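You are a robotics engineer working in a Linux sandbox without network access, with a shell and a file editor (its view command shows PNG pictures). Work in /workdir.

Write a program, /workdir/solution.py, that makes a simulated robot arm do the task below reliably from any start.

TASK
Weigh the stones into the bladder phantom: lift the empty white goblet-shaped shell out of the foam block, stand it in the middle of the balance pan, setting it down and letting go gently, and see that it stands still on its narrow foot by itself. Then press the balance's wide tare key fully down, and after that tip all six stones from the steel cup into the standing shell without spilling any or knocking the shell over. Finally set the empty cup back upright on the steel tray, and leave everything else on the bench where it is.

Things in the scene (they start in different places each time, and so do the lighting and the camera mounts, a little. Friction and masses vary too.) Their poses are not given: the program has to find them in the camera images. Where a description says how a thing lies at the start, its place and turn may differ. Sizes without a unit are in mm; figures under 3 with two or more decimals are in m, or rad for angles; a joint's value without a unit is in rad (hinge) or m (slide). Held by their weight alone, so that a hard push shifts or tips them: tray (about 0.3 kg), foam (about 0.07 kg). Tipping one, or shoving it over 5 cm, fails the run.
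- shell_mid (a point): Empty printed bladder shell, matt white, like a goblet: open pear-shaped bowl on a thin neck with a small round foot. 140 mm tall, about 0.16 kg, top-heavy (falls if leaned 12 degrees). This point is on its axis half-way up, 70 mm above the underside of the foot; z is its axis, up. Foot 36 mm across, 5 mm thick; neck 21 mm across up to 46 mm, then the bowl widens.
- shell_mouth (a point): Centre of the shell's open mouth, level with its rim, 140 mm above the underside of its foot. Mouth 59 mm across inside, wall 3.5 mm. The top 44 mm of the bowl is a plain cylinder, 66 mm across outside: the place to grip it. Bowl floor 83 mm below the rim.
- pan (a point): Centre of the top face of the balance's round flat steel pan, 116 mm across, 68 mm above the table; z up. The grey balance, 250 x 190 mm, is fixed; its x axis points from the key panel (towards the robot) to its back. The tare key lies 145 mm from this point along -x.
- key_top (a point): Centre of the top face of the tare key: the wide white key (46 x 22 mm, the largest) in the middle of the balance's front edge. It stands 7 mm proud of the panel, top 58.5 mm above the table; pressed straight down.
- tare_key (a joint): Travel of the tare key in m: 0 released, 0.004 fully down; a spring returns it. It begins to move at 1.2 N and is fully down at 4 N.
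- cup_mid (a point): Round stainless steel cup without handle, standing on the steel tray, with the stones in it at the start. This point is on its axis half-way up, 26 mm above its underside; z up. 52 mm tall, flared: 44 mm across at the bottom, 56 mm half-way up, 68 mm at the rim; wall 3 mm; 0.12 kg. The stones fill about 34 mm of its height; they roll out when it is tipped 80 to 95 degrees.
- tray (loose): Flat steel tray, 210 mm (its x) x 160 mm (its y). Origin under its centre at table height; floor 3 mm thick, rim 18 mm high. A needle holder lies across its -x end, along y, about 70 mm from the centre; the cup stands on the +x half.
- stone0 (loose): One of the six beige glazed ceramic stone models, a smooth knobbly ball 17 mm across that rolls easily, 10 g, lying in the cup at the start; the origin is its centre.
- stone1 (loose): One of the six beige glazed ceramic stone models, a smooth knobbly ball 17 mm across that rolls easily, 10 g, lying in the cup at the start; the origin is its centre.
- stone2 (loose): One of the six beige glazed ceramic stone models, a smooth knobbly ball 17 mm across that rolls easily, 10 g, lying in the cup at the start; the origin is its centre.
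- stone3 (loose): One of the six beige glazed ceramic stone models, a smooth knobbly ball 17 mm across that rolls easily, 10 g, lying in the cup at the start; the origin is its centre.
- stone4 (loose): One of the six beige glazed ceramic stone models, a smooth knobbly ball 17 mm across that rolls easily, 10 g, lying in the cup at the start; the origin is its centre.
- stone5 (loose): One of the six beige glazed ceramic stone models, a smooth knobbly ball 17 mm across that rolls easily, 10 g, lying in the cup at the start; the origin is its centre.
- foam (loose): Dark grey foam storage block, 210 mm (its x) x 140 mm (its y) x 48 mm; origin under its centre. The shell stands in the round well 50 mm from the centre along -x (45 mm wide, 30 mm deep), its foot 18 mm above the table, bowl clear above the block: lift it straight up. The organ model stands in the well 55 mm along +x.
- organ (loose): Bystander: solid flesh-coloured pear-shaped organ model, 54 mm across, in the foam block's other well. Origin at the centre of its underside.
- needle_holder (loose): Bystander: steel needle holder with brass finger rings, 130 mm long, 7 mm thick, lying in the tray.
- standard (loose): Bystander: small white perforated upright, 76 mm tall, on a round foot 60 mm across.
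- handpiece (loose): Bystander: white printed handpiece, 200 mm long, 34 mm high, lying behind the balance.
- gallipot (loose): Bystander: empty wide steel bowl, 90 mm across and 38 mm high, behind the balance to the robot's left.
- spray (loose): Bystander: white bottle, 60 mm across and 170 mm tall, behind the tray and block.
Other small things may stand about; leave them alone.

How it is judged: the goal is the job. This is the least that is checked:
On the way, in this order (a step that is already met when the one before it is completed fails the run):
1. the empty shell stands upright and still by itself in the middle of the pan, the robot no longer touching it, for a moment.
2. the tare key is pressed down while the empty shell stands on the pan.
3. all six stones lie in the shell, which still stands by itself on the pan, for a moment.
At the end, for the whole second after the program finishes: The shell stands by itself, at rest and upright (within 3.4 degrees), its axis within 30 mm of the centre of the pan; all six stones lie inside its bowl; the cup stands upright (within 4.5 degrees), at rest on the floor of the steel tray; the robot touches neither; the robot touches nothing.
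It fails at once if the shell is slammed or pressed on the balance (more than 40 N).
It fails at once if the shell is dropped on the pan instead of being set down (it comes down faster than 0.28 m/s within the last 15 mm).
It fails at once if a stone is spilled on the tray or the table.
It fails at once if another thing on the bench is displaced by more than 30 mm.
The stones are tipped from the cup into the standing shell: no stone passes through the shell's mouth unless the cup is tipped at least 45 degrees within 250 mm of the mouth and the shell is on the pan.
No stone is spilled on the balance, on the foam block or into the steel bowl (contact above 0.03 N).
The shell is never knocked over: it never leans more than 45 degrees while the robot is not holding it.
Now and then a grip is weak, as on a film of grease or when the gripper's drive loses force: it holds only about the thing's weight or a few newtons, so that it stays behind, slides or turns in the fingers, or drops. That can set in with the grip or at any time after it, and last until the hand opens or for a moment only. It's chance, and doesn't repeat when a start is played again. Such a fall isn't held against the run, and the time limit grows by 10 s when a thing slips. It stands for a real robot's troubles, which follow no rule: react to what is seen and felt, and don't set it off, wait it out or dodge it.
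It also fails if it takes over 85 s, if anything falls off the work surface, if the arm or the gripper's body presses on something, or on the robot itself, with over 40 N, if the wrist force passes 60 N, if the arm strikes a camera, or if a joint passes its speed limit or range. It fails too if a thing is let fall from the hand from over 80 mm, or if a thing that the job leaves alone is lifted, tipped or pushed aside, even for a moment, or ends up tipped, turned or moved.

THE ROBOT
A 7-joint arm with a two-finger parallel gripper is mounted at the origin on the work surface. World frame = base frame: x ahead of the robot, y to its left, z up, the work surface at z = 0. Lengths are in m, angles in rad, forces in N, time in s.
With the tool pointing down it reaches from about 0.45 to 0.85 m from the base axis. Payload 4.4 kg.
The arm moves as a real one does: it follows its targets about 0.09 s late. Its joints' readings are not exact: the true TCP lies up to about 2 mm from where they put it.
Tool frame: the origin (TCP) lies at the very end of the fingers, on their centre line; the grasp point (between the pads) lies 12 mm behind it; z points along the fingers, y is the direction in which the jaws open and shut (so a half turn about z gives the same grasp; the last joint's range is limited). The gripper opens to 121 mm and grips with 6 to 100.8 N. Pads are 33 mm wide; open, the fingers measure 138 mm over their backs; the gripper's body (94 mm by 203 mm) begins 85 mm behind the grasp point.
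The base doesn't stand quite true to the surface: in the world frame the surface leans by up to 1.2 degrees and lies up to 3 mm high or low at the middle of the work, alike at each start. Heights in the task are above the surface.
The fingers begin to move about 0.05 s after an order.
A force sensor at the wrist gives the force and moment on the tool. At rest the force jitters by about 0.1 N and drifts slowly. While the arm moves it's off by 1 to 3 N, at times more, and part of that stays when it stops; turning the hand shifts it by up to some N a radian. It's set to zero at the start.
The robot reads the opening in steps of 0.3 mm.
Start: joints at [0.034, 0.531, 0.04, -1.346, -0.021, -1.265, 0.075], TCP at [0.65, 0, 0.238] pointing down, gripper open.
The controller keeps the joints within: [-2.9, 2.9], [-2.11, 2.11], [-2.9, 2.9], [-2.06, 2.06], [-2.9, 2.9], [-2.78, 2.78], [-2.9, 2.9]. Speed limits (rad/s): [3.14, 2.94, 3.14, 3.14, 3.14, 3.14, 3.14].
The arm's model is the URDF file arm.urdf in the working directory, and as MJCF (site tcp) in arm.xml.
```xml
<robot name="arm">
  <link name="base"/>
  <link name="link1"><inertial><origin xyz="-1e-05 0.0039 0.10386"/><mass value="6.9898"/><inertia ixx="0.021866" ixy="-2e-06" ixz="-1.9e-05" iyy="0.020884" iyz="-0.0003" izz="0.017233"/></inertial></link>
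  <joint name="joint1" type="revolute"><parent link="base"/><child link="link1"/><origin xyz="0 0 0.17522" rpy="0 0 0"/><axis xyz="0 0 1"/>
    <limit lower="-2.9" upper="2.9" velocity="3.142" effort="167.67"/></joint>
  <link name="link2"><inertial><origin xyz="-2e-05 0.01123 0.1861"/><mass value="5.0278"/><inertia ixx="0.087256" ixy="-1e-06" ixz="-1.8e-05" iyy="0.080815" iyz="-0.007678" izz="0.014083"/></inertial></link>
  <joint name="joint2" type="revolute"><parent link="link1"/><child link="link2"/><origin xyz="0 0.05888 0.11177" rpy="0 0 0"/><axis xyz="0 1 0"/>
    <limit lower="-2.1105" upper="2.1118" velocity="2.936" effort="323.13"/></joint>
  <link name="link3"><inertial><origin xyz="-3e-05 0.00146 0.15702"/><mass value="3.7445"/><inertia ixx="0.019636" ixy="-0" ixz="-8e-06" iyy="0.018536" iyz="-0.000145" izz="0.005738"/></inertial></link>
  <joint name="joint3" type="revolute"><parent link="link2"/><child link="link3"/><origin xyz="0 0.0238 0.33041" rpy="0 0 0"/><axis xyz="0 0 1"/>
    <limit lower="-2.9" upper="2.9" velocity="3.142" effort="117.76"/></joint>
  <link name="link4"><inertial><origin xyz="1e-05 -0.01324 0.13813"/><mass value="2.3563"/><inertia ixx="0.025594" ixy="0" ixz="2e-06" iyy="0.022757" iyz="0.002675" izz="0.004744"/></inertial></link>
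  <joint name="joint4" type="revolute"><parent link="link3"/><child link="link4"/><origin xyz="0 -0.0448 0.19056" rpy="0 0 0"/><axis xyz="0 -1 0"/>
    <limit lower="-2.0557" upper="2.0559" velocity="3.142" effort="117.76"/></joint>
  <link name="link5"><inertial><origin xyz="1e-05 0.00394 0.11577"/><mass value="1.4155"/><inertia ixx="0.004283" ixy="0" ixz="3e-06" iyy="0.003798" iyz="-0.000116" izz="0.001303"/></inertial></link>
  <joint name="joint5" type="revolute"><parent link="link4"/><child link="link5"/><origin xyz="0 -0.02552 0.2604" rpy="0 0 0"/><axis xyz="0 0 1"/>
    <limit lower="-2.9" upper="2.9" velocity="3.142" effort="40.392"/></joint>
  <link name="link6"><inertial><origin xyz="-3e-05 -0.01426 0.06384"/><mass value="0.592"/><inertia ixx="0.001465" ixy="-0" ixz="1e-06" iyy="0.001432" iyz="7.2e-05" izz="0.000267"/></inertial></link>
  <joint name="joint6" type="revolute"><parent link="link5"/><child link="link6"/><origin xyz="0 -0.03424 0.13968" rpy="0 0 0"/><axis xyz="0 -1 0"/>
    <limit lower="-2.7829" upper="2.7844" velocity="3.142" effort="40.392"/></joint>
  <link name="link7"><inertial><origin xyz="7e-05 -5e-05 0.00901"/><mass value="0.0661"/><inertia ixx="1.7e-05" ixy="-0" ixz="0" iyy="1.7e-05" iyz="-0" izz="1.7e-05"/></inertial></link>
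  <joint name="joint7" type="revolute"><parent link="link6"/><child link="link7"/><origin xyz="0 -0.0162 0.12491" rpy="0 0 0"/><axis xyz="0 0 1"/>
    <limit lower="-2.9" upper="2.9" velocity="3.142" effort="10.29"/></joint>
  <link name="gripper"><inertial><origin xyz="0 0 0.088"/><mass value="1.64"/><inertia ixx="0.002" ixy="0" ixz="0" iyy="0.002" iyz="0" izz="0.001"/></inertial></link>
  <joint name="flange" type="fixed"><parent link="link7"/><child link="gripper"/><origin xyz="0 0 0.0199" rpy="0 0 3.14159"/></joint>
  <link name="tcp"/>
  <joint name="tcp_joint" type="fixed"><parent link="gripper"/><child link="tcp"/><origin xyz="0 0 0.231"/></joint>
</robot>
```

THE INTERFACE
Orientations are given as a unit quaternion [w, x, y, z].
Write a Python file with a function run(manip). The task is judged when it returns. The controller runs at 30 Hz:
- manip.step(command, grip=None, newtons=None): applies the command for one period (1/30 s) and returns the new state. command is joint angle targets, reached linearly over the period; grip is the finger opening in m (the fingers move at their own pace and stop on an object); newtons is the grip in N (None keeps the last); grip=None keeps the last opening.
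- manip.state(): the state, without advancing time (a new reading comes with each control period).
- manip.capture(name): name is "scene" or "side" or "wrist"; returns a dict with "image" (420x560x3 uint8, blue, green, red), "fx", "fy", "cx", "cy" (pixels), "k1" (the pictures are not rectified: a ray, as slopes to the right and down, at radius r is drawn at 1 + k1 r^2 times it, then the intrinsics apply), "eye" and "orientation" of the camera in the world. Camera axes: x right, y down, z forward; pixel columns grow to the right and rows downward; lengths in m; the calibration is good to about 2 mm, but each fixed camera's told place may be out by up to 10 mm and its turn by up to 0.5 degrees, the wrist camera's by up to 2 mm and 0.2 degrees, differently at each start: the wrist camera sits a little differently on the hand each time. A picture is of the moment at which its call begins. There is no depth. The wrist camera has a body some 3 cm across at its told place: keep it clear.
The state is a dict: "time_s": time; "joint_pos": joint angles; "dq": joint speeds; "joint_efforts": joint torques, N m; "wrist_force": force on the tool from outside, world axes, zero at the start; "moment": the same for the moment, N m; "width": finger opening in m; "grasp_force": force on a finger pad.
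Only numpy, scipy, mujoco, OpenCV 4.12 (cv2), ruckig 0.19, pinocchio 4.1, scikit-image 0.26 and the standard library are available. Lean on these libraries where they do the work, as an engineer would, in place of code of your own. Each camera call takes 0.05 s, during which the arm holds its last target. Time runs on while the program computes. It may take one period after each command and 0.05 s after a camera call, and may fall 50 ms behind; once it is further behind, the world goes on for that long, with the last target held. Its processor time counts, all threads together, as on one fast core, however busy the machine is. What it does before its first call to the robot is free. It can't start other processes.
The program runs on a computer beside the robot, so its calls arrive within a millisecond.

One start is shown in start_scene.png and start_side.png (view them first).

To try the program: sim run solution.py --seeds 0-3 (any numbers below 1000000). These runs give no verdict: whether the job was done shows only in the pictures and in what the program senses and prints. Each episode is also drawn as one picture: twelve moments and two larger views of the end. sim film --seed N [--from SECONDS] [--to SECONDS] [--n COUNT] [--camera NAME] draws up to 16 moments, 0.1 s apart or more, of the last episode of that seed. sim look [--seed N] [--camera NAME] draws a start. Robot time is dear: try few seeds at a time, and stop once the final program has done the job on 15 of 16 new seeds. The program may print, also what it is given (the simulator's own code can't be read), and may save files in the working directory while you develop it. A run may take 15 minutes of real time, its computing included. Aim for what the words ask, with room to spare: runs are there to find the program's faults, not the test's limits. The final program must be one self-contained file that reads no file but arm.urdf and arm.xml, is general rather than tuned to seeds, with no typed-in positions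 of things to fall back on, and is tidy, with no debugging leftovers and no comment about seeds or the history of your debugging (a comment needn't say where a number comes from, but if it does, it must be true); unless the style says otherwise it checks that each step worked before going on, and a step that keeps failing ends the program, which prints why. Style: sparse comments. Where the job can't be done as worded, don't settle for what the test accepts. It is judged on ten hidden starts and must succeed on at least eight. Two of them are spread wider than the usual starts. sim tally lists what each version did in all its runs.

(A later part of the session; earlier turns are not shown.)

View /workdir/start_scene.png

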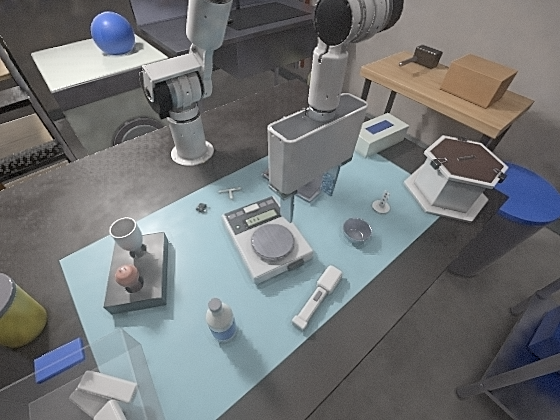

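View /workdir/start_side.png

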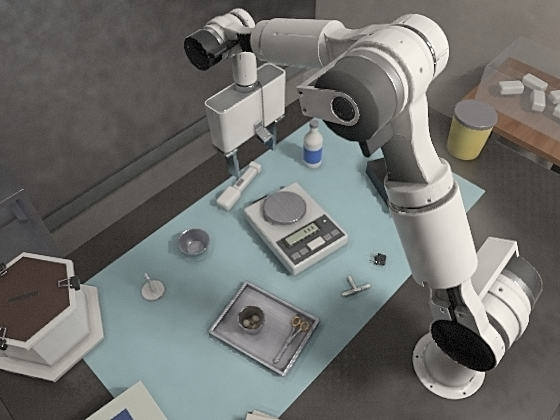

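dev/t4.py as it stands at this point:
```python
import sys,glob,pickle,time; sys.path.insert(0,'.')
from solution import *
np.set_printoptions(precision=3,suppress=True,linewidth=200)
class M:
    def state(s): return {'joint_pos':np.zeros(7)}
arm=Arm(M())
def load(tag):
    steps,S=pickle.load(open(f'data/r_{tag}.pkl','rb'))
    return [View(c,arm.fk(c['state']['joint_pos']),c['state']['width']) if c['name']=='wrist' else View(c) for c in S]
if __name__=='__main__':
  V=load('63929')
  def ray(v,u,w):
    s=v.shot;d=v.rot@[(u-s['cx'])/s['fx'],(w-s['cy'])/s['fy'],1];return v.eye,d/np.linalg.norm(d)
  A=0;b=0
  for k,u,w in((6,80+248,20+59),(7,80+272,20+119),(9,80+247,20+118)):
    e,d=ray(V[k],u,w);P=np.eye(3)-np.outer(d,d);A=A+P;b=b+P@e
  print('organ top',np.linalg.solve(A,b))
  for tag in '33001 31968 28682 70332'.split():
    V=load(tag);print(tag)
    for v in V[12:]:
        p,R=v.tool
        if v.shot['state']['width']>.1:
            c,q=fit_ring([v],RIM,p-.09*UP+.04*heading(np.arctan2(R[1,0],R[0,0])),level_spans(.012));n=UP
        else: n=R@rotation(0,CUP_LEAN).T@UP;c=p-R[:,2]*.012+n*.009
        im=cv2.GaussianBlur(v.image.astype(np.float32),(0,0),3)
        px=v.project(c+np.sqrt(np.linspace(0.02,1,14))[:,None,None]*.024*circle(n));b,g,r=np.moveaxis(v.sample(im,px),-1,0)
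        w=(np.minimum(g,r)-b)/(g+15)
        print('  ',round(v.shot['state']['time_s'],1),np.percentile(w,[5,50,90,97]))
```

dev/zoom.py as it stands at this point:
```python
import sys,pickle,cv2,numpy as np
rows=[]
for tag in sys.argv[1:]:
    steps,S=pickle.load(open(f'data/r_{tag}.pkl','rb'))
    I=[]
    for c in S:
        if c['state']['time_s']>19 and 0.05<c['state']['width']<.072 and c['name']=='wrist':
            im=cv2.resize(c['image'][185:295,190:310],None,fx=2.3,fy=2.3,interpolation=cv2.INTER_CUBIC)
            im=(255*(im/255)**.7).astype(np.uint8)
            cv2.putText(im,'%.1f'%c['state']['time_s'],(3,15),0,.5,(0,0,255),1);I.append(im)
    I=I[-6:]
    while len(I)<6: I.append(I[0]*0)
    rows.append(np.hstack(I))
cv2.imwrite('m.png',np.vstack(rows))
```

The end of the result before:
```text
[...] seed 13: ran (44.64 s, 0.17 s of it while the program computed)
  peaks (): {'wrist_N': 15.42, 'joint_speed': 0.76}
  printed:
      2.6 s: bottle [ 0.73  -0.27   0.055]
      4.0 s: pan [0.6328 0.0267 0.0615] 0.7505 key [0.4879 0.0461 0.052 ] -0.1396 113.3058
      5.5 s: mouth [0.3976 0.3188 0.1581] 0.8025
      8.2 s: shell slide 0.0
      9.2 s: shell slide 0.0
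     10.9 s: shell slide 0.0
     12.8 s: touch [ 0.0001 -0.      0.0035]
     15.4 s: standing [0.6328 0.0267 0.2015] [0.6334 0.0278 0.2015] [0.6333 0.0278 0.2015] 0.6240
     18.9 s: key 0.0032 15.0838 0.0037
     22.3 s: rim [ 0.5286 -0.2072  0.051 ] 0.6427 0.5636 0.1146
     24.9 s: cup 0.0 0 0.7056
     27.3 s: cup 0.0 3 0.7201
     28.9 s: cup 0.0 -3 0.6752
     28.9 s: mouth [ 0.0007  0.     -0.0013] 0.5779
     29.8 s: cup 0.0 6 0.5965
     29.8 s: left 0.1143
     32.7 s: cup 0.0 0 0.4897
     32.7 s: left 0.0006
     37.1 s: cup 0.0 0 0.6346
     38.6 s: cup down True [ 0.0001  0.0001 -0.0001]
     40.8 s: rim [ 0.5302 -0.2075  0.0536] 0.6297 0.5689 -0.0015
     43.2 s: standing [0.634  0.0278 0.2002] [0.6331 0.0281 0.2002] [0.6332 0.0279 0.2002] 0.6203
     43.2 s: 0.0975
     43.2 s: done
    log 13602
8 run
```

```bash
cd /workdir; cat > dev/zoom.py <<'E'
import sys,pickle,cv2,numpy as np
I=[]
for tag in sys.argv[1:]:
    steps,S=pickle.load(open(f'data/r_{tag}.pkl','rb'))
    for c in S:
        if c['state']['time_s']>19 and 0.05<c['state']['width']<.072 and c['name']=='wrist':
            im=cv2.resize(c['image'][185:295,190:310],None,fx=2.2,fy=2.2,interpolation=cv2.INTER_CUBIC)
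            im=(255*(im/255)**.7).astype(np.uint8)
            cv2.putText(im,'%.1f'%c['state']['time_s'],(3,15),0,.5,(0,0,255),1);I.append(im)
while len(I)%6: I.append(I[0]*0)
cv2.imwrite('m.png',np.vstack([np.hstack(I[i:i+6]) for i in range(0,len(I),6)]))
E
python dev/zoom.py 44076; python - <<'E'
import sys; sys.path.insert(0,'dev')
from t4 import *
out=[]
for tag,m in (('69403',[0.637,-0.0361,0.2005]),('36766',[0.5877,-0.0148,0.2005]),('95396',[0.5989,0.0356,0.2035])):
    V=load(tag);v=[v for v in V if 28<v.shot['state']['time_s']<29.2][0]
    im=cv2.resize(v.image,None,fx=4,fy=4,interpolation=cv2.INTER_CUBIC)
    for r in MOUTH.radii:
        for p in v.project(np.array(m)+r*circle(UP,32)): cv2.circle(im,tuple((p*4+1.5).astype(int)),1,(0,0,255),-1)
    out.append(im[380:900,760:1260])
    zs=np.arange(-.01,.0101,.001);print((100*ring_scores([v],MOUTH,np.array(m)+zs[:,None]*UP,UP)).astype(int))
cv2.imwrite('m2.png',np.hstack(out))
steps,S=pickle.load(open('data/r_77851.pkl','rb'))
print([(round(s['time_s'],2),round(s['grasp_force'],1)) for s in steps if 7.2<s['time_s']<8.7 or 12.2<s['time_s']<13.6])
E
```

View /workdir/m.png

View /workdir/m2.png

```text
[19 19 20 21 23 24 27 31 35 36 38 39 39 42 45 48 49 46 41 40 35]
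[17 18 19 19 21 22 24 26 29 33 36 36 38 38 39 42 46 50 49 45 41]
[31 32 36 40 40 42 48 52 53 53 48 45 42 42 40 35 33 30 26 24 23]
[(7.22, 0.0), (7.25, 0.0), (7.28, 0.0), (7.32, 0.2), (7.35, 22.6), (7.38, 35.0), (7.42, 35.0), (7.45, 35.0), (7.48, 35.0), (7.52, 35.0), (7.55, 19.6), (7.63, 3.7), (7.67, 3.5), (7.7, 3.4), (7.73, 3.4), (7.77, 3.4), (7.8, 3.4), (7.88, 3.4), (7.92, 3.4), (7.95, 3.4), (7.98, 3.4), (8.02, 3.4), (8.05, 3.4), (8.08, 3.4), (8.12, 3.4), (8.15, 3.4), (8.18, 3.4), (8.22, 3.4), (8.25, 3.4), (8.28, 3.4), (8.32, 3.4), (8.35, 3.4), (8.38, 8.0), (8.42, 8.0), (8.45, 0.3), (8.48, 0.1), (8.52, 0.1), (8.55, 0.0), (8.58, 0.0), (8.62, 0.0), (8.65, 0.0), (8.68, 0.0), (12.23, 0.0), (12.27, 0.0), (12.3, 0.0), (12.33, 0.2), (12.37, 11.1), (12.4, 35.0), (12.43, 35.0), (12.47, 35.0), (12.5, 35.0), (12.53, 35.0), (12.57, 26.2), (12.65, 11.7), (12.68, 11.5), (12.72, 11.4), (12.75, 11.4), (12.78, 11.4), (12.82, 11.4), (12.9, 11.4), (12.93, 11.4), (12.97, 11.4), (13.0, 11.4), (13.03, 11.4), (13.07, 11.4), (13.1, 11.4), (13.13, 11.4), (13.17, 11.4), (13.2, 11.4), (13.23, 11.4), (13.27, 11.4), (13.3, 11.4), (13.33, 11.4), (13.37, 11.4), (13.4, 8.0), (13.43, 8.0), (13.47, 1.3), (13.5, 0.1), (13.53, 0.1), (13.57, 0.1)]
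```

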